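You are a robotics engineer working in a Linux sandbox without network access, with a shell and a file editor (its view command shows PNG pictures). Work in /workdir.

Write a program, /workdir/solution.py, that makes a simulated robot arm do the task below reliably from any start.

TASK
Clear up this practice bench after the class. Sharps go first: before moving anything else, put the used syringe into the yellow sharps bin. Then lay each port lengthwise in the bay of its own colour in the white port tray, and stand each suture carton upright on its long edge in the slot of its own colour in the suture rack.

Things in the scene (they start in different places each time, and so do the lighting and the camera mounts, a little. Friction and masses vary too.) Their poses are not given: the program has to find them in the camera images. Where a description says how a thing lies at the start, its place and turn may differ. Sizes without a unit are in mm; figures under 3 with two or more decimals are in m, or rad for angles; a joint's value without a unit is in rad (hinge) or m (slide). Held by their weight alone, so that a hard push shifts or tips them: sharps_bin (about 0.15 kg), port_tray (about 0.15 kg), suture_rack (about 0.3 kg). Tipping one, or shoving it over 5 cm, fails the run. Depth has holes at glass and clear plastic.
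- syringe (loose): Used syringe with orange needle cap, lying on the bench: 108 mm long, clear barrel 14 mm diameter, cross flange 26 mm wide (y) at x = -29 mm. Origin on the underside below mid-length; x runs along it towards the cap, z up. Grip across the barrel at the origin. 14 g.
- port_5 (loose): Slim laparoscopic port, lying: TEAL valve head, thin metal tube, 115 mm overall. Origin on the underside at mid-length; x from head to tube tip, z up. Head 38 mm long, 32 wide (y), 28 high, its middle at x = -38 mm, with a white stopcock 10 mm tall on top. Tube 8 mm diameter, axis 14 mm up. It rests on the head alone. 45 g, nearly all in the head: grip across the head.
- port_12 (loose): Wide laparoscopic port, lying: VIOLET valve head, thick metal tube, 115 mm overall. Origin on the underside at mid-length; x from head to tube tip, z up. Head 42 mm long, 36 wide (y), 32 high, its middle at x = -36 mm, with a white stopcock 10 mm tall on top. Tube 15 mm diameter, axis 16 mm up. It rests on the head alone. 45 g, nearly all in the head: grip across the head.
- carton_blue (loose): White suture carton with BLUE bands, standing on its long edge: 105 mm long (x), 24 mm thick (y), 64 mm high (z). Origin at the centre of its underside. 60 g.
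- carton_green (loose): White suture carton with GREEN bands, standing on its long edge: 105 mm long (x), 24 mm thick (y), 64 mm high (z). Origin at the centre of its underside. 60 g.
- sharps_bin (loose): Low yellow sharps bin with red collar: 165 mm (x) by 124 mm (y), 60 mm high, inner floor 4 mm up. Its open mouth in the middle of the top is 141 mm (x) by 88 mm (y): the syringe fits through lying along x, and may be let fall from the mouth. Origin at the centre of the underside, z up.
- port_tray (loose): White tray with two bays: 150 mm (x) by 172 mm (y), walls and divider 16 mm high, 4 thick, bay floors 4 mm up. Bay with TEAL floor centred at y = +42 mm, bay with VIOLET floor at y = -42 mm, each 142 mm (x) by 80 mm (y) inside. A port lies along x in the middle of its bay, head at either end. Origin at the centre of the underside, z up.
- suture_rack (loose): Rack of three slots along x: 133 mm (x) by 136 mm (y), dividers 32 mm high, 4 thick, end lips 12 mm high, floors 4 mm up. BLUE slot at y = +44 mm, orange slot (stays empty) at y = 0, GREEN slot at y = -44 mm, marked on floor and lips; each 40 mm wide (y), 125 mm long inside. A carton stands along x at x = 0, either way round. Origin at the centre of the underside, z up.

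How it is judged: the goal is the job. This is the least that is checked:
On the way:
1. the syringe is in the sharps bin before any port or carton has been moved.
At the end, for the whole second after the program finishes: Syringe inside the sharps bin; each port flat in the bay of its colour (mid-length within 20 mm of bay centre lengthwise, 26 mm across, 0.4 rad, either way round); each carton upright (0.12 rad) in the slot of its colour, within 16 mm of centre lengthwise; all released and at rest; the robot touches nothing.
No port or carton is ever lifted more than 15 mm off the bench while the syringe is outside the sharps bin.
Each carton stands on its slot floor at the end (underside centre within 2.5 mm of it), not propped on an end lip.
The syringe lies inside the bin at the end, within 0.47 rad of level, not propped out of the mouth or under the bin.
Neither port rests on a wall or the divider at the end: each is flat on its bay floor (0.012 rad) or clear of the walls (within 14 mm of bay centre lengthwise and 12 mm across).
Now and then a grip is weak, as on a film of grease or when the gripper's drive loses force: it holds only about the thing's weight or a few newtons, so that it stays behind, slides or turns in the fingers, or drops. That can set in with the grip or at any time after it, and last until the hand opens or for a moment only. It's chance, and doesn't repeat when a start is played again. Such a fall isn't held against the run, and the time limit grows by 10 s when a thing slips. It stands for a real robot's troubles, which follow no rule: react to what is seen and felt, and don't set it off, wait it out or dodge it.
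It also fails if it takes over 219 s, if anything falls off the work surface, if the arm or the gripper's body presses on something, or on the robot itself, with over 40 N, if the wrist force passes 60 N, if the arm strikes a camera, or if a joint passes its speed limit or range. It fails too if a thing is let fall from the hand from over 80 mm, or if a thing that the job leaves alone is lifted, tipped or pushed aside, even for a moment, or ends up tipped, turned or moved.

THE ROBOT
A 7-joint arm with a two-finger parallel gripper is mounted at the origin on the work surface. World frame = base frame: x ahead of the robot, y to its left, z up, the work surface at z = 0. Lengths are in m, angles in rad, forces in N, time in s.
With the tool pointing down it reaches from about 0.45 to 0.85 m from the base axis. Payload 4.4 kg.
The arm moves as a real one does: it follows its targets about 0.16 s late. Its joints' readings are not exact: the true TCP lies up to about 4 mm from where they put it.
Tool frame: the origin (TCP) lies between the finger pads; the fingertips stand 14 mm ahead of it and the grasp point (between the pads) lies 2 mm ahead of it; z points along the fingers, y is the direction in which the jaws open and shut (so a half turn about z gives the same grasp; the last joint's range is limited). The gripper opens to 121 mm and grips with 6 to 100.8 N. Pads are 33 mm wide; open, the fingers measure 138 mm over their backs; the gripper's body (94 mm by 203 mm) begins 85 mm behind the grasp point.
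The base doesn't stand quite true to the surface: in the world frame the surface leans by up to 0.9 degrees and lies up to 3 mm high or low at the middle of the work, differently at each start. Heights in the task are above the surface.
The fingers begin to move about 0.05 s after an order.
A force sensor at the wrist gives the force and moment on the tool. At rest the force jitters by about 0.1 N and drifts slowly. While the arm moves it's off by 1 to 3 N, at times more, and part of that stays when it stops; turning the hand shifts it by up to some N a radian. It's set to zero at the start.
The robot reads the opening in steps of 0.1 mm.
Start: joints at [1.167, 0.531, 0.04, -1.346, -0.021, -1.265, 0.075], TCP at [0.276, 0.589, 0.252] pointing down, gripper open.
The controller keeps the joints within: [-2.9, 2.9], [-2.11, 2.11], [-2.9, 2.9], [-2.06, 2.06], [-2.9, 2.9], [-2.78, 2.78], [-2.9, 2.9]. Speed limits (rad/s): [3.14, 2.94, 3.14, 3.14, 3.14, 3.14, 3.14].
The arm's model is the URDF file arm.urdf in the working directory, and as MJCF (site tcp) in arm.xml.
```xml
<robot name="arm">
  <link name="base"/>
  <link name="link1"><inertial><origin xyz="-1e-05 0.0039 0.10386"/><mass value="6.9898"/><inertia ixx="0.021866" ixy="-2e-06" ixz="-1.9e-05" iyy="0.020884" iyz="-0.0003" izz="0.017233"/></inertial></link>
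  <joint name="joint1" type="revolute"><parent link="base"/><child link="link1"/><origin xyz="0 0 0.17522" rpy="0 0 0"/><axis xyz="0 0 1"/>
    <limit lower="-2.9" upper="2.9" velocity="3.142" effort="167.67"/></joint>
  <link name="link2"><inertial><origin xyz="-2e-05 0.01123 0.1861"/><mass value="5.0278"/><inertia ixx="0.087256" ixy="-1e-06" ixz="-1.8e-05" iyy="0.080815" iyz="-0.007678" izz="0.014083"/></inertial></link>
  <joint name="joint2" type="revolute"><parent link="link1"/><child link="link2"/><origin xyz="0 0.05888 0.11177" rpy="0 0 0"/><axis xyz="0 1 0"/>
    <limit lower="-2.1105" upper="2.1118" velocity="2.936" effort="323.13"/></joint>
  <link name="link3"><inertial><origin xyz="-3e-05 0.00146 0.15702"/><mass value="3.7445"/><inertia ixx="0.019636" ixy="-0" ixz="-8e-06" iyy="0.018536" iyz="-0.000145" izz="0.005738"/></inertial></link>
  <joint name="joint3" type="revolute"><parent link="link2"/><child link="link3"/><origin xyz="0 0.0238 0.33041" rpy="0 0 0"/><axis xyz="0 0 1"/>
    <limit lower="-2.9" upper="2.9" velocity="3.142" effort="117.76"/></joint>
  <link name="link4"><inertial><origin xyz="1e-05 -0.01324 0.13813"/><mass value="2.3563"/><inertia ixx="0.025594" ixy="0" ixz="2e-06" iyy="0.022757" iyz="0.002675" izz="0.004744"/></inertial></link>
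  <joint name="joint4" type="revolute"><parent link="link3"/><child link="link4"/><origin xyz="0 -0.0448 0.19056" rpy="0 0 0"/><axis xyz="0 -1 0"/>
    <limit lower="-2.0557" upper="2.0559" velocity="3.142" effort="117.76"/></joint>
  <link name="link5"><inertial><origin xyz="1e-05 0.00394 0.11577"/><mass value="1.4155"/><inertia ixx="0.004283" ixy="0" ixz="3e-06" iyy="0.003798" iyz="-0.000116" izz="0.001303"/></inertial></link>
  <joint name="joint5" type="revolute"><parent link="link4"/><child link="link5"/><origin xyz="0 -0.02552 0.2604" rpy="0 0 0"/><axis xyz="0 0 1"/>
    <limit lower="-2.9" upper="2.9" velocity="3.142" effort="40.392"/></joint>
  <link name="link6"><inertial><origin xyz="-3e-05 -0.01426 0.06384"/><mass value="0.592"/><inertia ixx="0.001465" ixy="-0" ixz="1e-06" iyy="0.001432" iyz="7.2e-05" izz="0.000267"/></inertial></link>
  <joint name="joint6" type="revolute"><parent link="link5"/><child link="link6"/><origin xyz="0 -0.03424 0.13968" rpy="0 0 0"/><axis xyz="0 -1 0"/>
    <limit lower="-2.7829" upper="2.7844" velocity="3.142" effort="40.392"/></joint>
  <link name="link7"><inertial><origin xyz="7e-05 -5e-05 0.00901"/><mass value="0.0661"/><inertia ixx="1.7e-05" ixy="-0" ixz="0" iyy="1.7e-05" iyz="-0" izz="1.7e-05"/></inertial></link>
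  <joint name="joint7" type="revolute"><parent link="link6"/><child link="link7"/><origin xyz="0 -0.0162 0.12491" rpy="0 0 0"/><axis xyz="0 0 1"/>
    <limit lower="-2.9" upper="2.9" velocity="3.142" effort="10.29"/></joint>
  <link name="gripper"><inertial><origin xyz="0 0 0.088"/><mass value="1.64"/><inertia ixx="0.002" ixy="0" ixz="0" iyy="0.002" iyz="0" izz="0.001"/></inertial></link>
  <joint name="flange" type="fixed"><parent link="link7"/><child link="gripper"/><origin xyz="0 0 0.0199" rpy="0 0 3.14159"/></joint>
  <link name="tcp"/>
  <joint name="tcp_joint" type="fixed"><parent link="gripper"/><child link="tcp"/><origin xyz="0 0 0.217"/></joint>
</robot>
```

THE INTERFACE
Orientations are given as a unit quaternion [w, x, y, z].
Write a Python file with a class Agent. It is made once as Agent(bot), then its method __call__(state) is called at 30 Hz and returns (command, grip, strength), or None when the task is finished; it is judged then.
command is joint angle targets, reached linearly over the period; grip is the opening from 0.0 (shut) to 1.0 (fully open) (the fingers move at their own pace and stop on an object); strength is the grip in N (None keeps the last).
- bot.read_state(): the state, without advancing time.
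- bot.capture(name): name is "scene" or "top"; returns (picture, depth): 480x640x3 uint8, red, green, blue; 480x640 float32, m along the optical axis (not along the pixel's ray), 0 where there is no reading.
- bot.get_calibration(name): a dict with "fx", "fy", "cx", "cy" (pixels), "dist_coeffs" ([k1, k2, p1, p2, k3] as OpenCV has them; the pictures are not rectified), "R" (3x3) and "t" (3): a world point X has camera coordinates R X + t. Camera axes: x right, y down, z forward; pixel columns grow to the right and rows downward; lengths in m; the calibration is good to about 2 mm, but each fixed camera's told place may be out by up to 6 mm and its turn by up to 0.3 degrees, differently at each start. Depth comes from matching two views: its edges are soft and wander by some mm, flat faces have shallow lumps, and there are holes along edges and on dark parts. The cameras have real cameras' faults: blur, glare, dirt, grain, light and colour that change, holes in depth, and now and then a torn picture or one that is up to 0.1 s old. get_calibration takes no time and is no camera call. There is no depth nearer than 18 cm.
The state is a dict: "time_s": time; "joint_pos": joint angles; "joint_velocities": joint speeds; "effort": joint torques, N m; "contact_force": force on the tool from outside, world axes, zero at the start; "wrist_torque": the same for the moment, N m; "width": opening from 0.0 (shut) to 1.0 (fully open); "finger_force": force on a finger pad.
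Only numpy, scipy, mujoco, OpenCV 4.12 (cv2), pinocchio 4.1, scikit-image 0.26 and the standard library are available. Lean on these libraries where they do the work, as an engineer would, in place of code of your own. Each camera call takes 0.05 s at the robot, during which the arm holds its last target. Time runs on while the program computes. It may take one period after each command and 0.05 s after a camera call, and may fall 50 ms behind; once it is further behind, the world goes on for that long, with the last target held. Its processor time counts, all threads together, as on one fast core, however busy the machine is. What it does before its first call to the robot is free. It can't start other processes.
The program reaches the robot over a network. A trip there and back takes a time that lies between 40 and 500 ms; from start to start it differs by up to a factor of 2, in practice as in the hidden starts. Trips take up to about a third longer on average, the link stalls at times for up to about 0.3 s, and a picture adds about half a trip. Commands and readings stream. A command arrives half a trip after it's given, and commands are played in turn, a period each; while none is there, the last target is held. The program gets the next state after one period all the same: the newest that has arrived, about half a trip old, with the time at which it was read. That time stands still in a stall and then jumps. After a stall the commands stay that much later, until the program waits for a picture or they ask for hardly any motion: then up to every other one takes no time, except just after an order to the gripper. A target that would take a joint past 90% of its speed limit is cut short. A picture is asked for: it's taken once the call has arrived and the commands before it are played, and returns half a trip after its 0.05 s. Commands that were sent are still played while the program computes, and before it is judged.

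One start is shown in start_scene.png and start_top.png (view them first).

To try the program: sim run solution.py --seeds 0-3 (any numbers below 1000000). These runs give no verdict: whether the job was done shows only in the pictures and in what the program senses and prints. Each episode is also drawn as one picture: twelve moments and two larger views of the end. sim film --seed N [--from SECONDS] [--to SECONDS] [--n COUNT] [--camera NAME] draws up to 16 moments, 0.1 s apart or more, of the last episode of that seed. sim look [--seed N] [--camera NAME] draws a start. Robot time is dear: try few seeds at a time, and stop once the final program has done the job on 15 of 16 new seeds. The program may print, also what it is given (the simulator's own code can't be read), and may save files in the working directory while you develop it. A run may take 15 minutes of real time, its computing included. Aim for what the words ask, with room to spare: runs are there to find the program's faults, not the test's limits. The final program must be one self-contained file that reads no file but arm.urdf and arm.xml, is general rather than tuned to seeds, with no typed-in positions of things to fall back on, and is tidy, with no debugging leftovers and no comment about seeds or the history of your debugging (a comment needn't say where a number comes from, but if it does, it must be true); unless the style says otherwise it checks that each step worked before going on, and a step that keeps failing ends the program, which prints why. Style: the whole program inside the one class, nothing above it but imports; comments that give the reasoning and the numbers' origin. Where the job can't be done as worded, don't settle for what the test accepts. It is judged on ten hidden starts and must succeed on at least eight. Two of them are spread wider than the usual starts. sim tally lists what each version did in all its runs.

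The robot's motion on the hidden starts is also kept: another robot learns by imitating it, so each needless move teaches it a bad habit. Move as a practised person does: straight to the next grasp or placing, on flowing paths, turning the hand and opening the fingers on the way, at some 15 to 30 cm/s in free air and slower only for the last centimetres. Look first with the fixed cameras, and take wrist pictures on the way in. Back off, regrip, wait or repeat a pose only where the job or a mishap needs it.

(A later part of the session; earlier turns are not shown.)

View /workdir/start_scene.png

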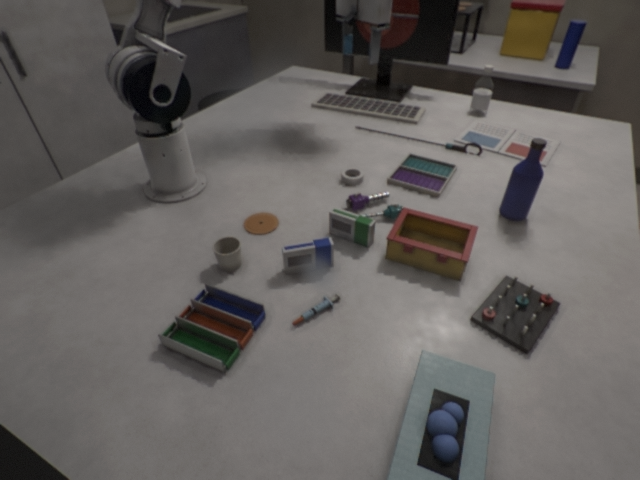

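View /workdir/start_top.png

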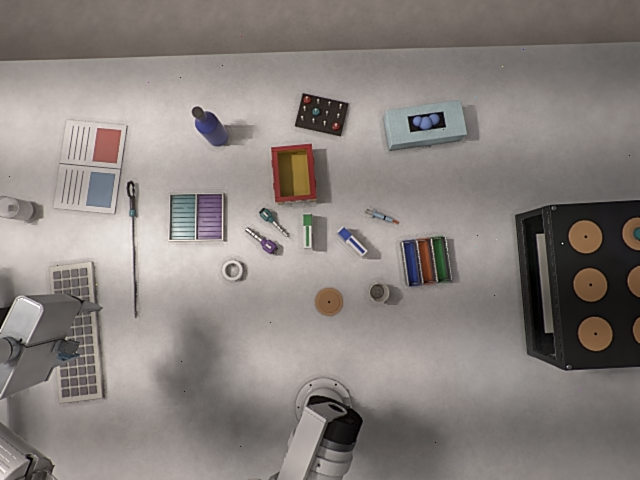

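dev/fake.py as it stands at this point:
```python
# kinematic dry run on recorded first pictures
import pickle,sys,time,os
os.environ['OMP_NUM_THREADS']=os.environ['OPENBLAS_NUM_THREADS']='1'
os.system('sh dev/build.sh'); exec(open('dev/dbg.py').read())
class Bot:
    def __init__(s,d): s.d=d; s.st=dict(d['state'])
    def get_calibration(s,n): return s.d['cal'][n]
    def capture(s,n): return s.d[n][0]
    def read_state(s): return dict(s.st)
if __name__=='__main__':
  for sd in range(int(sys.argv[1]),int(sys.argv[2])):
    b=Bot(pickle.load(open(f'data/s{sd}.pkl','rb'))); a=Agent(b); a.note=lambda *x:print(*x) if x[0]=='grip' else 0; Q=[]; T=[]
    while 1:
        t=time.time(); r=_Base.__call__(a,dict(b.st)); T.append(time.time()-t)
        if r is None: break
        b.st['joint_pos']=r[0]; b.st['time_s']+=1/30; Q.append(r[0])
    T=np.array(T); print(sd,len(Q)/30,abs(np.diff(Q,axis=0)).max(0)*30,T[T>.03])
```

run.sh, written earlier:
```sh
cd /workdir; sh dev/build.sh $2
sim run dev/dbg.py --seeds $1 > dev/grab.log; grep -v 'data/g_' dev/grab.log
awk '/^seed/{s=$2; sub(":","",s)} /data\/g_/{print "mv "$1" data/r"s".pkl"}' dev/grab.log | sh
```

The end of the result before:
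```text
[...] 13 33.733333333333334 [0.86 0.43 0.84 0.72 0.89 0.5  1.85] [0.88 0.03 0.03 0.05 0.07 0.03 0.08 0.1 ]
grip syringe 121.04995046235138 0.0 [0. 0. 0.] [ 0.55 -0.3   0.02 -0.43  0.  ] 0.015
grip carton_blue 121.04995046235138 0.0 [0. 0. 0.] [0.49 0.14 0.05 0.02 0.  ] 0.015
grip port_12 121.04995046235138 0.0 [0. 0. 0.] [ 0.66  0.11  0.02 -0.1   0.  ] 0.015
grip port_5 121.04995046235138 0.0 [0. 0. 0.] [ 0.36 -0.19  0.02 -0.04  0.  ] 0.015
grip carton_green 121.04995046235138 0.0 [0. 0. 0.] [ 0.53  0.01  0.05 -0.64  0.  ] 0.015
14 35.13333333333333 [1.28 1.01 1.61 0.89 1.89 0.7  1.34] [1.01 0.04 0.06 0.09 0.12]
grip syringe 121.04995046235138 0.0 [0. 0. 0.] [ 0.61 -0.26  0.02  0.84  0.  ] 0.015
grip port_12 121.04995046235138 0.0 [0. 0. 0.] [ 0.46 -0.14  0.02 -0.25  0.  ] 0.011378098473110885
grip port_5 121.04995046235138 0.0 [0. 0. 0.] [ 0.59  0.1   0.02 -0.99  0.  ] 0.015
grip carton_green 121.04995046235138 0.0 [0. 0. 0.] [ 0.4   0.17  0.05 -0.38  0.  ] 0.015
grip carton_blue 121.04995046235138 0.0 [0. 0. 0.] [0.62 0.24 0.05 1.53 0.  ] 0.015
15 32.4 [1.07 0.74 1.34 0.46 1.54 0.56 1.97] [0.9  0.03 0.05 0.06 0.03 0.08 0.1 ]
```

```bash
cd /workdir; time sh dev/run.sh 0-3
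```

```text
seed 0: ran (40.65 s, 1.4 s of it while the program computed)
  peaks (forces smoothed over 0.04 s; joint_speed as a share of its limit): {'wrist_N': 7.77, 'joint_speed': 0.63}
  printed:
    7.1 grip syringe 13.636 14.0 [ 2.3  -1.72  4.45] [ 0.47  0.11  0.02 -0.06  0.  ] 0.015
    10.4 release syringe 13.636 14.001 [ 2.61 -2.58 -0.24]
    13.7 check syringe [0.95 0.93] 1.0 [-2.65 -0.9   0.  ]
    13.7 grip port_12 35.979 13.965 [ 1.4  -4.17  5.21] [ 0.55 -0.16  0.02 -0.79  0.  ] 0.015
    17.4 release port_12 35.979 13.962 [ 2.04 -1.96 -1.19]
    20.8 check syringe [0.96 0.91] 1.0 [-2.36 -0.57  0.  ]
    20.8 check port_12 [0.68 0.94] 0.861 [-1.3  -2.04  0.  ]
    20.9 grip port_5 31.993 3.984 [0.72 0.16 0.31] [0.41 0.23 0.02 0.88 0.  ] 0.015
    23.6 release port_5 0.42 0.0 [ 2.6  -1.74 -0.1 ]
    27.6 check port_5 [0.7 0. ] 0.093 [11.56 -6.62  0.  ]
    27.6 check syringe [0.96 0.94] 1.0 [-2.29 -0.67 -0.  ]
    27.6 check port_12 [0.87 0.95] 0.181 [-4.44 -1.51  0.  ]
    27.7 grip carton_green 23.916 13.977 [ 0.26 -5.18  5.6 ] [ 0.63  0.22  0.05 -1.18  0.  ] 0.015
    30.4 release carton_green 23.916 13.979 [ 3.02 -2.35 -0.96]
    33.9 check carton_green [0.99 0.99] 0.0 [-0. -0.  0.]
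    33.9 check port_5 [0.54 0.  ] 1.0 [ 1.09 -0.44  0.  ]
    33.9 check syringe [0.95 0.91] 1.0 [-2.55 -0.35  0.  ]
    33.9 check port_12 [0.83 0.97] 1.0 [-1.59  1.53 -0.  ]
    34.0 grip carton_blue 23.916 13.968 [-0.74  1.97  5.01] [ 0.68 -0.14  0.05  1.22  0.  ] 0.015
    37.0 release carton_blue 23.916 13.967 [ 2.85 -2.56 -0.42]
    39.1 check carton_blue [0.91 0.98] 1.0 [0.02 0.15 0.  ]
    39.1 check syringe [0.96 0.93] 1.0 [-2.46 -0.29  0.  ]
    39.1 check port_12 [0.89 0.93] 0.139 [1.98 3.47 0.  ]
    39.1 check port_5 [0.54 0.2 ] 1.0 [ 0.02 -0.77  0.  ]
    39.1 check carton_green [0.94 0.98] 1.0 [-1.28 -1.17  0.  ]
seed 1: ran (38.08 s, 1.48 s of it while the program computed)
  peaks (forces smoothed over 0.04 s; joint_speed as a share of its limit): {'wrist_N': 6.18, 'joint_speed': 0.57}
  printed:
    6.8 grip syringe 13.636 13.99 [-2.52  0.71  3.97] [ 0.46  0.09  0.02 -0.17  0.  ] 0.015
    9.9 release syringe 13.636 13.989 [-2.13 -0.17 -0.25]
    13.1 check syringe [0.99 0.99] 0.0 [0. 0. 0.]
    13.2 grip carton_blue 23.916 13.973 [-2.97  1.26  3.62] [ 0.56  0.24  0.05 -0.28  0.  ] 0.015
    16.2 release carton_blue 23.916 13.975 [-2.24  0.09 -0.93]
    19.7 check carton_blue [0.95 0.98] 1.0 [-0.68  0.84  0.  ]
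    19.7 check syringe [0.99 0.99] 0.0 [0. 0. 0.]
    19.7 grip carton_green 23.916 13.953 [0.45 0.39 2.87] [0.65 0.16 0.05 1.45 0.  ] 0.015
    22.7 release carton_green 23.916 13.955 [-2.05 -0.48 -0.7 ]
    25.8 check carton_blue [0.94 0.98] 1.0 [-1.15  0.16  0.  ]
    25.8 check syringe [0.96 0.82] 1.0 [ 0.7  -1.76  0.  ]
    25.8 check carton_green [0.95 0.96] 0.103 [-0.65  2.85  0.  ]
    25.9 grip port_5 31.888 13.995 [-0.36  0.68  3.53] [ 0.64 -0.24  0.02  0.98  0.  ] 0.015
    28.4 release port_5 31.888 13.995 [-2.03 -0.28 -0.5 ]
    31.7 check carton_blue [0.94 0.98] 1.0 [-0.91  0.14  0.  ]
    31.7 check syringe [0.97 0.92] 1.0 [ 0.88 -1.78  0.  ]
    31.7 check port_5 [0.8  0.95] 1.0 [-0.83  0.    0.  ]
    31.7 check carton_green [0.96 0.98] 1.0 [-1.12  0.34  0.  ]
    31.9 grip port_12 35.979 13.982 [0.51 1.61 6.29] [ 0.43 -0.13  0.02  1.28  0.  ] 0.015
    34.6 release port_12 35.979 13.982 [-2.31 -0.21 -0.24]
    36.6 check port_12 [0.82 0.97] 1.0 [ 0.45 -1.06  0.  ]
    36.6 check carton_green [0.96 0.98] 1.0 [-0.89 -0.18  0.  ]
    36.6 check syringe [0.96 0.82] 1.0 [ 0.74 -1.77  0.  ]
    36.6 check port_5 [0.82 0.95] 1.0 [-0.4  -0.64 -0.  ]
    36.6 check carton_blue [0.95 0.98] 1.0 [-1.01  0.66  0.  ]
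seed 2: ran (40.96 s, 1.51 s of it while the program computed)
  peaks (forces smoothed over 0.04 s; joint_speed as a share of its limit): {'wrist_N': 6.58, 'joint_speed': 0.73}
  printed:
    8.0 grip syringe 13.636 13.999 [-0.48  0.06  5.15] [0.48 0.03 0.02 0.2  0.  ] 0.015
    10.7 release syringe 13.636 14.0 [-0.32  0.34 -0.36]
    14.2 check syringe [0.96 0.81] 1.0 [-0.1  -1.11  0.  ]
    14.3 grip port_12 36.084 13.9 [-1.85  0.23  4.77] [ 0.56  0.25  0.02 -1.42  0.  ] 0.015
    16.8 release port_12 36.084 13.9 [-0.97 -0.8  -0.83]
    20.5 check port_12 [0.68 0.97] 1.0 [-1.23  0.38  0.  ]
    20.5 check syringe [0.96 0.88] 1.0 [-0.52 -1.11 -0.  ]
    20.5 grip port_5 31.888 13.996 [-1.09  1.    5.84] [0.37 0.27 0.02 1.33 0.  ] 0.015
    23.4 release port_5 31.888 13.995 [-0.72 -0.54 -0.22]
    28.2 check port_5 [0.7  0.93] 1.0 [-1.12  0.86  0.  ]
    28.2 check port_12 [0.68 0.96] 1.0 [-1.13  0.78 -0.  ]
    28.2 check syringe [0.96 0.85] 1.0 [-0.44 -1.12  0.  ]
    28.3 grip carton_blue 23.916 13.932 [-1.01  0.53  5.68] [ 0.55 -0.16  0.05  0.22  0.  ] 0.015
    30.6 release carton_blue 23.916 13.933 [-1.33 -0.59 -0.77]
    34.2 check carton_blue [0.9  0.98] 1.0 [ 0.13 -0.29  0.  ]
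    34.2 check port_5 [0.71 0.94] 1.0 [-0.85  1.58  0.  ]
    34.2 check port_12 [0.69 0.97] 1.0 [-1.09  0.29  0.  ]
    34.2 check syringe [0.96 0.8 ] 1.0 [-0.36 -0.73  0.  ]
    34.4 grip carton_green 23.916 13.961 [-0.4   0.88  6.6 ] [ 0.39 -0.22  0.05 -0.12  0.  ] 0.015
    37.2 release carton_green 23.916 13.97 [-0.76 -0.5  -1.21]
    39.4 check port_5 [0.72 0.94] 1.0 [-1.03  1.39  0.  ]
    39.4 check carton_blue [0.92 0.98] 0.867 [-0.21 -0.62 -0.  ]
    39.4 check syringe [0.96 0.89] 1.0 [-0.61 -0.44  0.  ]
    39.4 check port_12 [0.69 0.96] 1.0 [-1.49  0.46  0.  ]
    39.4 check carton_green [0.95 0.98] 0.946 [-1.88 -0.49  0.  ]
seed 3: ran (43.06 s, 1.61 s of it while the program computed)
  peaks (forces smoothed over 0.04 s; joint_speed as a share of its limit): {'wrist_N': 6.13, 'joint_speed': 0.52}
  printed:
    8.3 grip syringe 13.636 13.996 [-0.96  0.86  3.13] [ 0.58 -0.08  0.02  2.13  0.  ] 0.015
    11.8 release syringe 13.636 13.996 [-0.91 -0.35 -0.95]
    15.9 check syringe [0.99 0.99] 0.0 [-0.  0.  0.]
    15.9 grip port_5 32.098 13.931 [-0.46  0.05  5.58] [0.55 0.18 0.02 1.14 0.  ] 0.015
    19.8 release port_5 32.098 13.931 [ 0.74 -1.22 -0.48]
    23.1 check syringe [0.97 0.93] 1.0 [2.88 0.57 0.  ]
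    23.1 check port_5 [0.88 0.97] 1.0 [0.44 0.84 0.  ]
    23.2 grip port_12 35.979 13.955 [-0.56 -0.5   5.94] [ 0.51 -0.24  0.02 -0.55  0.  ] 0.015
    25.8 release port_12 35.874 11.212 [ 0.34 -0.7  -0.77]
    30.3 check syringe [0.99 0.99] 0.0 [-0.  0.  0.]
    30.3 check port_5 [0.85 0.97] 1.0 [0.11 0.49 0.  ]
    30.3 check port_12 [0.9  0.97] 1.0 [ 1.03 -0.77 -0.  ]
    30.4 grip carton_green 23.916 13.986 [-0.37  0.31  5.87] [0.5  0.02 0.05 0.32 0.  ] 0.015
    32.8 release carton_green 23.916 13.986 [ 0.17 -0.42 -0.32]
    36.4 check carton_green [0.94 0.98] 1.0 [ 0.19 -0.88  0.  ]
    36.4 check syringe [0.99 0.99] 0.0 [-0.  0.  0.]
    36.4 check port_5 [0.88 0.96] 1.0 [0.24 0.39 0.  ]
    36.4 check port_12 [0.9  0.97] 1.0 [ 0.91 -0.76  0.  ]
    36.5 grip carton_blue 23.916 13.98 [-0.22  0.88  6.03] [0.45 0.14 0.05 0.91 0.  ] 0.015
    39.2 release carton_blue 23.916 13.982 [ 0.21 -1.08 -0.59]
    41.5 check carton_green [0.94 0.98] 1.0 [-0.1   0.06  0.  ]
    41.5 check syringe [0.99 0.99] 0.0 [-0.  0.  0.]
    41.5 check port_5 [0.81 0.95] 1.0 [-0.08  0.41  0.  ]
    41.5 check carton_blue [0.82 0.97] 1.0 [-0.73 -0.27  0.  ]
    41.5 check port_12 [0.89 0.97] 1.0 [ 0.64 -0.71  0.  ]
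seed 0 drawn, picture: /workdir/pics/film_22_0.png
seed 1 drawn, picture: /workdir/pics/film_22_1.png
seed 2 drawn, picture: /workdir/pics/film_22_2.png
seed 3 drawn, picture: /workdir/pics/film_22_3.png
4 run

real	0m41.630s
user	0m0.049s
sys	0m0.005s
```

```bash
cd /workdir; cat > dev/trace.py <<'E'
import pickle,sys,numpy as np
np.set_printoptions(precision=2,suppress=True,linewidth=200)
d=pickle.load(open(f'data/r{sys.argv[1]}.pkl','rb')); a,b=float(sys.argv[2]),float(sys.argv[3])
for st,t,o,q in d['log'][::int(sys.argv[4]) if len(sys.argv)>4 else 2]:
    if a<=st['time_s']<=b: print('%.2f'%st['time_s'],t[:3]*1000,t[3:],'o %.0f w %.1f f %.2f'%(o*1000,st['width']*121,st['finger_force']),st['contact_force'],st['wrist_torque'])
E
python dev/trace.py 0 19.5 23.6; echo; python dev/trace.py 3 22.9 26.5 3;  sim film --seed 0 --from 20.5 --to 23.5 --n 12
```

View /workdir/pics/film_22_0.png

```text
19.50 [413.4  227.63  25.51] [0.88 0.  ] o 62 w 62.0 f 0.00 [ 0.47 -0.88  0.45] [-0.13 -0.02 -0.  ]
19.56 [413.4  227.63  22.95] [0.88 0.  ] o 62 w 62.0 f 0.00 [ 0.71 -1.43 -0.21] [-0.11 -0.03 -0.01]
19.64 [413.4  227.63  21.42] [0.88 0.  ] o 62 w 62.0 f 0.00 [ 0.49  0.33 -0.25] [-0.05 -0.03 -0.  ]
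19.69 [413.4  227.63  20.5 ] [0.88 0.  ] o 62 w 62.0 f 0.00 [ 0.45 -0.61 -0.98] [-0.07 -0.03 -0.  ]
19.77 [413.4  227.63  20.05] [0.88 0.  ] o 62 w 62.0 f 0.00 [ 0.7  -0.55  0.08] [-0.05 -0.03  0.01]
19.84 [413.4  227.63  20.  ] [0.88 0.  ] o 62 w 62.0 f 0.00 [ 0.05 -0.66 -1.02] [-0.02 -0.03 -0.01]
19.91 [413.4  227.63  20.  ] [0.88 0.  ] o 62 w 62.0 f 0.00 [ 0.4 -0.5 -0.4] [-0.04 -0.04 -0.01]
19.98 [413.43 227.74  20.09] [ 0.88 -0.  ] o 0 w 62.0 f 0.00 [ 0.65 -0.52 -0.32] [-0.03 -0.05 -0.01]
20.91 [413.43 227.74  20.48] [ 0.88 -0.  ] o 0 w 32.0 f 3.98 [0.77 0.14 0.41] [ 0.02 -0.05 -0.  ]
20.97 [413.43 227.74  22.35] [ 0.88 -0.  ] o 0 w 32.0 f 3.98 [0.78 0.07 0.36] [ 0.02 -0.06 -0.  ]
21.02 [413.43 227.74  26.87] [ 0.88 -0.  ] o 0 w 32.0 f 3.98 [0.65 0.16 0.53] [ 0.02 -0.05 -0.  ]
21.10 [413.43 227.94  34.58] [ 0.88 -0.  ] o 0 w 32.0 f 3.98 [0.71 0.15 0.53] [ 0.02 -0.07 -0.  ]
21.17 [413.45 230.12  44.82] [ 0.88 -0.  ] o 0 w 32.0 f 3.98 [0.77 0.18 0.44] [ 0.01 -0.07  0.02]
21.23 [413.49 236.8   55.33] [ 0.88 -0.  ] o 0 w 32.0 f 3.98 [1.02 0.06 0.42] [ 0.02 -0.04 -0.02]
21.31 [413.57 248.62  64.43] [ 0.87 -0.  ] o 0 w 32.0 f 3.98 [ 0.7   0.07 -1.17] [-0.01 -0.06  0.  ]
21.37 [413.68 264.34  72.23] [ 0.84 -0.  ] o 0 w 32.0 f 3.98 [ 0.61  0.1  -0.93] [-0.   -0.06  0.  ]
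21.43 [413.8  281.63  78.44] [ 0.79 -0.  ] o 0 w 32.0 f 3.98 [ 0.21 -0.08 -1.4 ] [-0.04 -0.02 -0.01]
21.49 [413.91 298.91  83.1 ] [ 0.73 -0.  ] o 0 w 32.0 f 3.98 [-0.12 -1.01 -1.66] [-0.11 -0.05  0.  ]
21.57 [414.03 315.8   86.55] [ 0.66 -0.  ] o 0 w 28.0 f 0.00 [ 1.   -0.45 -0.77] [-0.15 -0.05  0.01]
21.62 [414.14 332.19  89.04] [ 0.59 -0.  ] o 0 w 10.1 f 0.00 [ 1.38 -1.47  0.16] [-0.2  -0.06  0.01]
21.70 [414.24 348.    90.74] [ 0.52 -0.  ] o 0 w 2.1 f 0.00 [ 0.09 -2.    0.52] [-0.16 -0.05 -0.01]
21.77 [414.35 363.21  91.75] [ 0.45 -0.  ] o 0 w 0.4 f 0.00 [1.12 0.6  0.44] [-0.09 -0.03  0.01]
21.83 [414.44 377.79  92.15] [ 0.38 -0.  ] o 0 w 0.4 f 0.00 [ 3.09 -0.03  0.88] [-0.09 -0.04 -0.01]
21.90 [414.54 391.7   91.99] [ 0.32 -0.  ] o 0 w 0.4 f 0.00 [ 0.58 -0.48  1.39] [-0.05 -0.06 -0.01]
21.97 [414.63 404.92  91.32] [ 0.26 -0.  ] o 0 w 0.4 f 0.00 [0.36 0.3  1.17] [-0.04 -0.06 -0.01]
22.03 [414.71 417.45  90.16] [ 0.21 -0.  ] o 0 w 0.4 f 0.00 [ 0.47 -0.07  1.21] [-0.03 -0.06 -0.01]
22.10 [414.79 429.24  88.52] [ 0.17 -0.  ] o 0 w 0.4 f 0.00 [ 1.8  -1.76  1.81] [-0.03 -0.07 -0.01]
22.18 [414.87 440.28  86.42] [ 0.14 -0.  ] o 0 w 0.4 f 0.00 [ 1.73 -0.59 -0.67] [-0.05 -0.07 -0.02]
22.23 [414.94 450.53  83.82] [ 0.11 -0.  ] o 0 w 0.4 f 0.00 [ 2.   -1.3   0.86] [-0.03 -0.09 -0.03]
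22.29 [415.   459.93  80.71] [ 0.1 -0. ] o 0 w 0.4 f 0.00 [ 1.49 -0.55  0.31] [-0.03 -0.08 -0.03]
22.37 [415.06 468.38  77.  ] [ 0.08 -0.  ] o 0 w 0.4 f 0.00 [ 1.71  0.65 -0.23] [-0.05 -0.08 -0.02]
22.43 [415.11 475.67  72.58] [ 0.07 -0.  ] o 0 w 0.4 f 0.00 [ 1.83 -0.19  0.25] [-0.05 -0.08 -0.03]
22.49 [415.14 481.26  67.24] [ 0.07 -0.  ] o 0 w 0.4 f 0.00 [ 0.91 -1.48  0.28] [-0.06 -0.1  -0.03]
22.57 [415.17 484.71  61.06] [ 0.07 -0.  ] o 0 w 0.4 f 0.00 [ 1.14 -1.08  1.03] [-0.07 -0.11 -0.03]
22.63 [415.18 486.45  54.83] [ 0.07 -0.  ] o 0 w 0.4 f 0.00 [ 0.8  -2.55  0.67] [-0.06 -0.1  -0.04]
22.70 [415.18 486.84  48.99] [0.07 0.  ] o 0 w 0.4 f 0.00 [ 2.04 -1.06  1.15] [-0.07 -0.1  -0.03]
22.77 [415.18 486.84  43.74] [0.07 0.  ] o 0 w 0.4 f 0.00 [ 1.87 -2.04  1.07] [-0.07 -0.09 -0.03]
22.83 [415.18 486.84  39.16] [0.07 0.  ] o 0 w 0.4 f 0.00 [ 3.4  -0.65 -0.18] [-0.02 -0.12 -0.03]
22.90 [415.18 486.84  35.25] [0.07 0.  ] o 0 w 0.4 f 0.00 [ 2.06 -0.72  0.52] [-0.05 -0.08 -0.03]
22.95 [415.18 486.84  32.01] [0.07 0.  ] o 0 w 0.4 f 0.00 [ 1.28 -0.61  0.12] [-0.03 -0.11 -0.03]
23.03 [415.18 486.84  29.45] [0.07 0.  ] o 0 w 0.4 f 0.00 [ 1.54 -1.11  0.15] [-0.04 -0.1  -0.03]
23.09 [415.18 486.84  27.66] [0.07 0.  ] o 0 w 0.4 f 0.00 [ 1.46 -1.7  -0.27] [-0.08 -0.06 -0.03]
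23.17 [415.18 486.84  26.62] [0.07 0.  ] o 0 w 0.4 f 0.00 [ 1.63 -1.19 -0.07] [-0.07 -0.12 -0.04]
23.23 [415.18 486.84  25.88] [0.07 0.  ] o 0 w 0.4 f 0.00 [ 1.58 -1.37 -0.01] [-0.08 -0.1  -0.03]
23.29 [415.18 486.84  25.53] [0.07 0.  ] o 0 w 0.4 f 0.00 [ 2.27 -1.74  0.15] [-0.09 -0.11 -0.03]
23.36 [415.18 486.84  25.5 ] [0.07 0.  ] o 0 w 0.4 f 0.00 [ 2.49 -1.6  -0.16] [-0.09 -0.09 -0.03]
23.43 [415.18 486.84  25.5 ] [0.07 0.  ] o 0 w 0.4 f 0.00 [ 2.33 -1.77  0.23] [-0.09 -0.09 -0.02]
23.49 [415.18 486.84  25.5 ] [0.07 0.  ] o 0 w 0.4 f 0.00 [ 2.33 -1.26 -0.16] [-0.09 -0.08 -0.03]
23.55 [415.18 486.84  25.5 ] [0.07 0.  ] o 44 w 0.4 f 0.00 [ 2.6  -1.74 -0.1 ] [-0.11 -0.1  -0.03]

23.26 [ 513.13 -239.24   21.33] [-0.55 -0.  ] o 0 w 36.0 f 13.95 [-0.61 -0.48  6.01] [0.14 0.1  0.01]
23.38 [ 513.13 -239.24   27.04] [-0.55 -0.  ] o 0 w 36.0 f 13.96 [-0.51 -0.44  5.94] [ 0.12  0.09 -0.  ]
23.47 [ 512.74 -240.09   39.55] [-0.55 -0.  ] o 0 w 36.0 f 13.95 [-0.59 -0.34  5.86] [ 0.13  0.1  -0.  ]
23.56 [ 508.98 -248.28   54.01] [-0.54 -0.  ] o 0 w 36.0 f 13.95 [-0.71 -0.85  6.1 ] [-0.03  0.13 -0.01]
23.67 [ 500.67 -266.43   65.26] [-0.53 -0.  ] o 0 w 36.0 f 13.95 [ 0.4  -1.14 -1.1 ] [-0.05 -0.03 -0.01]
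23.77 [ 490.17 -289.32   73.54] [-0.49 -0.  ] o 0 w 36.0 f 13.95 [ 0.12 -0.69 -2.  ] [-0.01  0.03 -0.01]
23.88 [ 479.77 -312.01   78.91] [-0.43 -0.  ] o 0 w 35.9 f 11.35 [ 0.4   1.29 -0.96] [ 0.02  0.   -0.01]
23.98 [ 469.85 -333.66   82.28] [-0.37 -0.  ] o 0 w 35.9 f 11.21 [ 0.36  0.45 -0.19] [ 0.11 -0.08 -0.01]
24.07 [ 460.48 -354.09   84.13] [-0.31 -0.  ] o 0 w 35.9 f 11.21 [ 1.39  1.05 -1.11] [ 0.06 -0.03 -0.02]
24.18 [ 451.71 -373.22   84.76] [-0.26 -0.  ] o 0 w 35.9 f 11.21 [ 0.74 -0.09 -0.15] [ 0.02 -0.02 -0.  ]
24.27 [ 443.57 -390.99   84.32] [-0.21 -0.  ] o 0 w 35.9 f 11.21 [ 0.71  0.69 -0.41] [-0.03  0.   -0.  ]
24.37 [ 436.07 -407.35   82.91] [-0.17 -0.  ] o 0 w 35.9 f 11.21 [ 0.83 -2.   -0.47] [-0.04  0.01 -0.01]
24.47 [ 429.24 -422.24   80.54] [-0.14 -0.  ] o 0 w 35.9 f 11.21 [-1.35 -0.83 -0.16] [-0.05  0.02 -0.01]
24.57 [ 423.13 -435.57   77.17] [-0.12 -0.  ] o 0 w 35.9 f 11.21 [-1.2  -0.85  1.03] [-0.07  0.01 -0.01]
24.68 [ 417.83 -447.14   72.59] [-0.11 -0.  ] o 0 w 35.9 f 11.21 [ 1.77 -2.2   0.6 ] [-0.05  0.02 -0.  ]
24.75 [ 413.68 -456.18   66.17] [-0.1 -0. ] o 0 w 35.9 f 11.21 [ 0.98 -1.57 -0.11] [-0.07  0.01  0.01]
24.85 [ 411.49 -460.96   57.46] [-0.1 -0. ] o 0 w 35.9 f 11.21 [ 0.48 -0.9  -1.26] [-0.06  0.03  0.  ]
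24.94 [ 411.04 -461.94   48.64] [-0.1  0. ] o 0 w 35.9 f 11.21 [-0.25 -0.89  0.22] [-0.06  0.02  0.  ]
25.07 [ 411.04 -461.94   41.08] [-0.1  0. ] o 0 w 35.9 f 11.21 [ 0.28 -1.1  -0.88] [-0.07  0.01  0.01]
25.16 [ 411.04 -461.94   35.03] [-0.1  0. ] o 0 w 35.9 f 11.21 [ 0.16 -0.73 -0.95] [-0.09  0.06  0.  ]
25.27 [ 411.04 -461.94   30.49] [-0.1  0. ] o 0 w 35.9 f 11.21 [ 0.61 -1.51 -0.55] [-0.12  0.02  0.  ]
25.37 [ 411.04 -461.94   27.58] [-0.1  0. ] o 0 w 35.9 f 11.21 [ 0.25 -1.08  0.03] [-0.07  0.03 -0.  ]
25.48 [ 411.04 -461.94   26.17] [-0.1  0. ] o 0 w 35.9 f 11.21 [ 0.53 -1.06 -0.12] [-0.05 -0.01 -0.02]
25.57 [ 411.04 -461.94   25.53] [-0.1  0. ] o 0 w 35.9 f 11.21 [ 0.07 -0.55 -0.21] [-0.03 -0.01 -0.01]
25.68 [ 411.04 -461.94   25.5 ] [-0.1  0. ] o 0 w 35.9 f 11.21 [ 0.36 -1.17 -0.15] [-0.03  0.   -0.01]
25.76 [ 411.04 -461.94   25.5 ] [-0.1  0. ] o 0 w 35.9 f 11.21 [-0.05 -0.22 -0.44] [-0.03  0.01  0.  ]
25.88 [ 411.04 -461.94   25.5 ] [-0.1  0. ] o 48 w 35.9 f 11.21 [-0.02 -0.74 -0.44] [-0.02 -0.   -0.01]
25.98 [ 411.04 -461.94   25.5 ] [-0.1  0. ] o 48 w 35.9 f 11.21 [ 0.26 -0.86 -1.01] [-0.04  0.01 -0.  ]
26.07 [ 411.04 -461.94   25.89] [-0.1  0. ] o 48 w 35.9 f 11.21 [-0.01 -0.67 -0.73] [-0.03 -0.   -0.01]
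26.15 [ 411.04 -461.94   29.64] [-0.1  0. ] o 48 w 35.9 f 11.21 [ 0.36 -0.45 -0.58] [-0.03 -0.   -0.01]
26.27 [ 411.04 -461.94   40.03] [-0.1  0. ] o 48 w 46.0 f 0.00 [ 0.21 -0.49 -0.14] [-0.03 -0.   -0.01]
26.38 [ 411.04 -461.94   57.22] [-0.1  0. ] o 48 w 47.7 f 0.00 [ 0.35 -0.71 -0.1 ] [-0.03  0.01  0.  ]
26.47 [ 411.73 -459.58   75.33] [-0.1  0. ] o 48 w 47.9 f 0.00 [ 0.17 -0.48 -0.06] [-0.03  0.01 -0.  ]
picture: /workdir/pics/part_0_0.png
```

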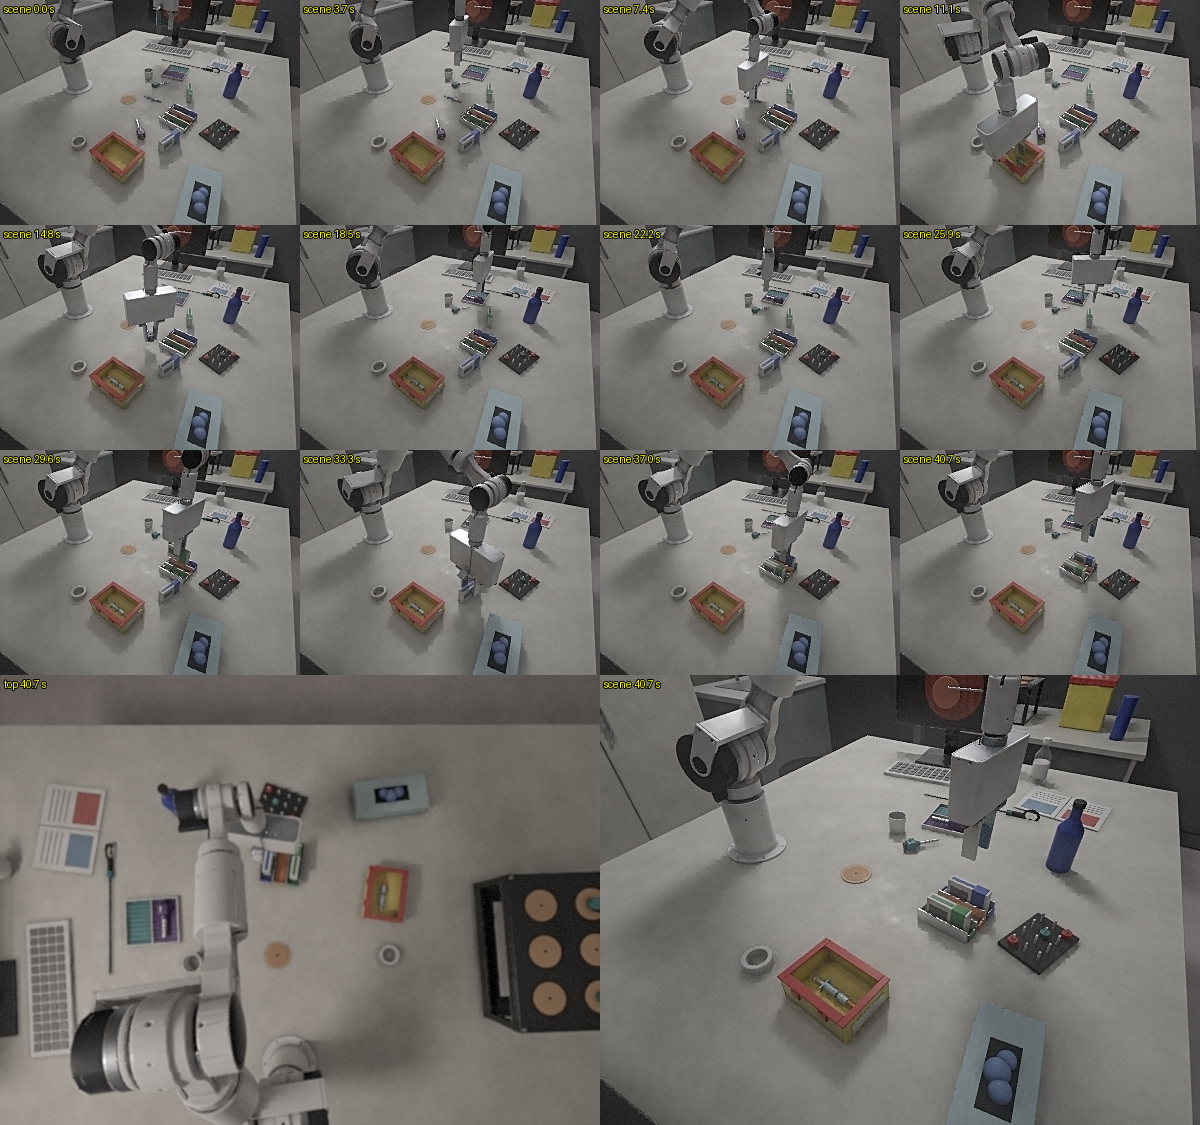

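```bash
cd /workdir; python - <<'E'
import pickle,numpy as np
np.set_printoptions(precision=1,suppress=True,linewidth=200)
R=[]
for s in range(4):
    d=pickle.load(open(f'data/r{s}.pkl','rb')); print(s,d['link']*1000)
    for k,(t,a) in enumerate([x for x in d['notes'] if x[1][0]=='hand']):
        _,cam,p,h,off,cnt,fa=a; o=np.where((cnt>60)&(fa>.2),off,np.nan)
        if k<6: print('  ',cam.ljust(5),p.round(),o,(fa*100).round())
        else: R+=[(cam=='top',ax,fa[ax],o[ax]) for ax in range(3) if np.isfinite(o[ax])]
R=np.array(R)
for c in(0,1):
  for ax in range(3):
    for lo,hi in((.2,.4),(.4,.7),(.7,1)):
        m=(R[:,0]==c)&(R[:,1]==ax)&(R[:,2]>lo)&(R[:,2]<=hi)
        if m.sum(): print(['scene','top'][c],ax,lo,m.sum(),'mean %.1f rms %.1f'%(R[m,3].mean(),np.sqrt((R[m,3]**2).mean())))
E
cat > dev/t6.py <<'E'
import sys; sys.path.insert(0,'dev'); sys.argv=['',0,0]
from fake import *
ims=[]
for sd in (8,14,12,6,2,11):
    b=Bot(pickle.load(open(f'data/s{sd}.pkl','rb'))); a=Agent(b); a.note=lambda *x:0; a(dict(b.st))
    h=a._obstacles(); ims.append(cv2.resize(cv2.applyColorMap(np.clip(h[::-1,::-1]/.25*255,0,255).astype('u1'),cv2.COLORMAP_TURBO),None,fx=2.5,fy=2.5,interpolation=0))
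    print(sd,h.max(),[(n,round(a._clearance(p.release,a._hand_boxes(.04)[2:],a.clutter),3)) for n in a.ITEMS for p in [a._plan(n)]])
cv2.imwrite('pics/v.png',np.vstack([np.hstack(ims[i:i+2]) for i in(0,2,4)]))
E
python dev/t6.py
```

View /workdir/pics/v.png

```text
0 [-4.5 -2.8  0.4  9.4  3.5  0.6 -2.4 -1.5 -1.3 -1.   0.6 -0.8  0.2 -0. ]
   top   [279. 593. 403.] [ 5.6  2.3 -4.6] [53. 33. 78.]
   scene [281. 596. 407.] [ 0.5 -1.   nan] [66. 74. 10.]
   top   [465. 106. 207.] [nan nan 0.5] [  1.   4. 100.]
   scene [465. 105. 207.] [-3.7  2.   0.4] [50. 75. 44.]
   top   [465. 105. 177.] [nan nan 0.3] [  1.   4. 100.]
   scene [465. 105. 177.] [-1.3  0.3 -0.4] [49. 74. 47.]
1 [ 4.4 -9.  -2.8  0.9 12.8  0.5 -0.3 -0.2 -2.  -0.4  0.  -0.  -0.8  0. ]
   top   [268. 595. 407.] [-0.  -2.9 -5.6] [51. 32. 80.]
   scene [266. 596. 411.] [ 3.4 -0.5  nan] [66. 74.  7.]
   top   [462.  94. 207.] [ nan  nan -0.5] [  1.   2. 100.]
   scene [462.  94. 207.] [-3.2 -1.4 -0.4] [59. 70. 40.]
   top   [462.  93. 177.] [nan nan 0.4] [  1.   2. 100.]
   scene [462.  93. 177.] [-0.7 -0.4 -1.1] [59. 69. 43.]
2 [-5.1 -1.6 -1.7 12.7 -3.5  1.6  1.8 -0.9 -1.5 -0.7  0.7 -0.3 -0.4 -0. ]
   top   [282. 591. 404.] [ 2.6  0.4 -4.4] [51. 31. 80.]
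   scene [283. 593. 407.] [3.8 1.  nan] [65. 75.  9.]
   top   [481.  28. 207.] [ nan  nan -1.3] [  4.  -9. 100.]
   scene [481.  28. 207.] [-1.5 -1.5  0. ] [31. 83. 46.]
   top   [481.  27. 177.] [nan nan 0.5] [  4.  -9. 100.]
   scene [481.  27. 176.] [-1.  -0.8 -0.6] [30. 82. 50.]
3 [  0.4   4.   -3.1   2.3 -13.6   0.9  -3.7   0.4  -1.8  -0.5   0.9   0.1   0.2  -0. ]
   top   [282. 588. 417.] [ 0.4 -1.3 -3.1] [52. 31. 80.]
   scene [282. 589. 420.] [-2.5 -2.1  nan] [66. 75. 10.]
   top   [584. -79. 208.] [ nan  nan -2.6] [10.  1. 99.]
   scene [584. -79. 209.] [-0.6  nan  0.2] [87. -6. 49.]
   top   [584. -79. 177.] [ nan  nan -0.2] [10.  1. 99.]
   scene [584. -79. 177.] [0.1 nan 0.2] [85. -6. 53.]
scene 0 0.2 6 mean -0.1 rms 1.3
scene 0 0.4 5 mean -0.1 rms 1.0
scene 0 0.7 8 mean -0.2 rms 0.9
scene 1 0.2 5 mean 0.1 rms 1.2
scene 1 0.4 4 mean 0.7 rms 1.1
scene 1 0.7 7 mean 0.5 rms 0.6
scene 2 0.2 8 mean -0.3 rms 1.3
scene 2 0.4 11 mean -0.2 rms 0.5
scene 2 0.7 1 mean 0.1 rms 0.1
top 0 0.2 6 mean -0.3 rms 1.2
top 1 0.2 3 mean -0.6 rms 1.0
top 2 0.7 17 mean -0.0 rms 0.9
8 0.21912044286727905 [('syringe', np.float64(0.05)), ('port_5', np.float64(0.05)), ('port_12', np.float64(-0.009)), ('carton_blue', np.float64(0.05)), ('carton_green', np.float64(0.05))]
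14 0.22030802071094513 [('syringe', np.float64(0.05)), ('port_5', np.float64(0.05)), ('port_12', np.float64(-0.009)), ('carton_blue', np.float64(0.05)), ('carton_green', np.float64(0.05))]
12 0.21962106227874756 [('syringe', np.float64(0.036)), ('port_5', np.float64(0.05)), ('port_12', np.float64(0.05)), ('carton_blue', np.float64(0.05)), ('carton_green', np.float64(0.05))]
6 0.21484984457492828 [('syringe', np.float64(0.022)), ('port_5', np.float64(0.05)), ('port_12', np.float64(0.05)), ('carton_blue', np.float64(0.05)), ('carton_green', np.float64(0.05))]
2 0.22112372517585754 [('syringe', np.float64(0.05)), ('port_5', np.float64(0.05)), ('port_12', np.float64(0.05)), ('carton_blue', np.float64(0.05)), ('carton_green', np.float64(0.05))]
11 0.19876566529273987 [('syringe', np.float64(0.05)), ('port_5', np.float64(0.05)), ('port_12', np.float64(0.05)), ('carton_blue', np.float64(0.05)), ('carton_green', np.float64(0.05))]
```

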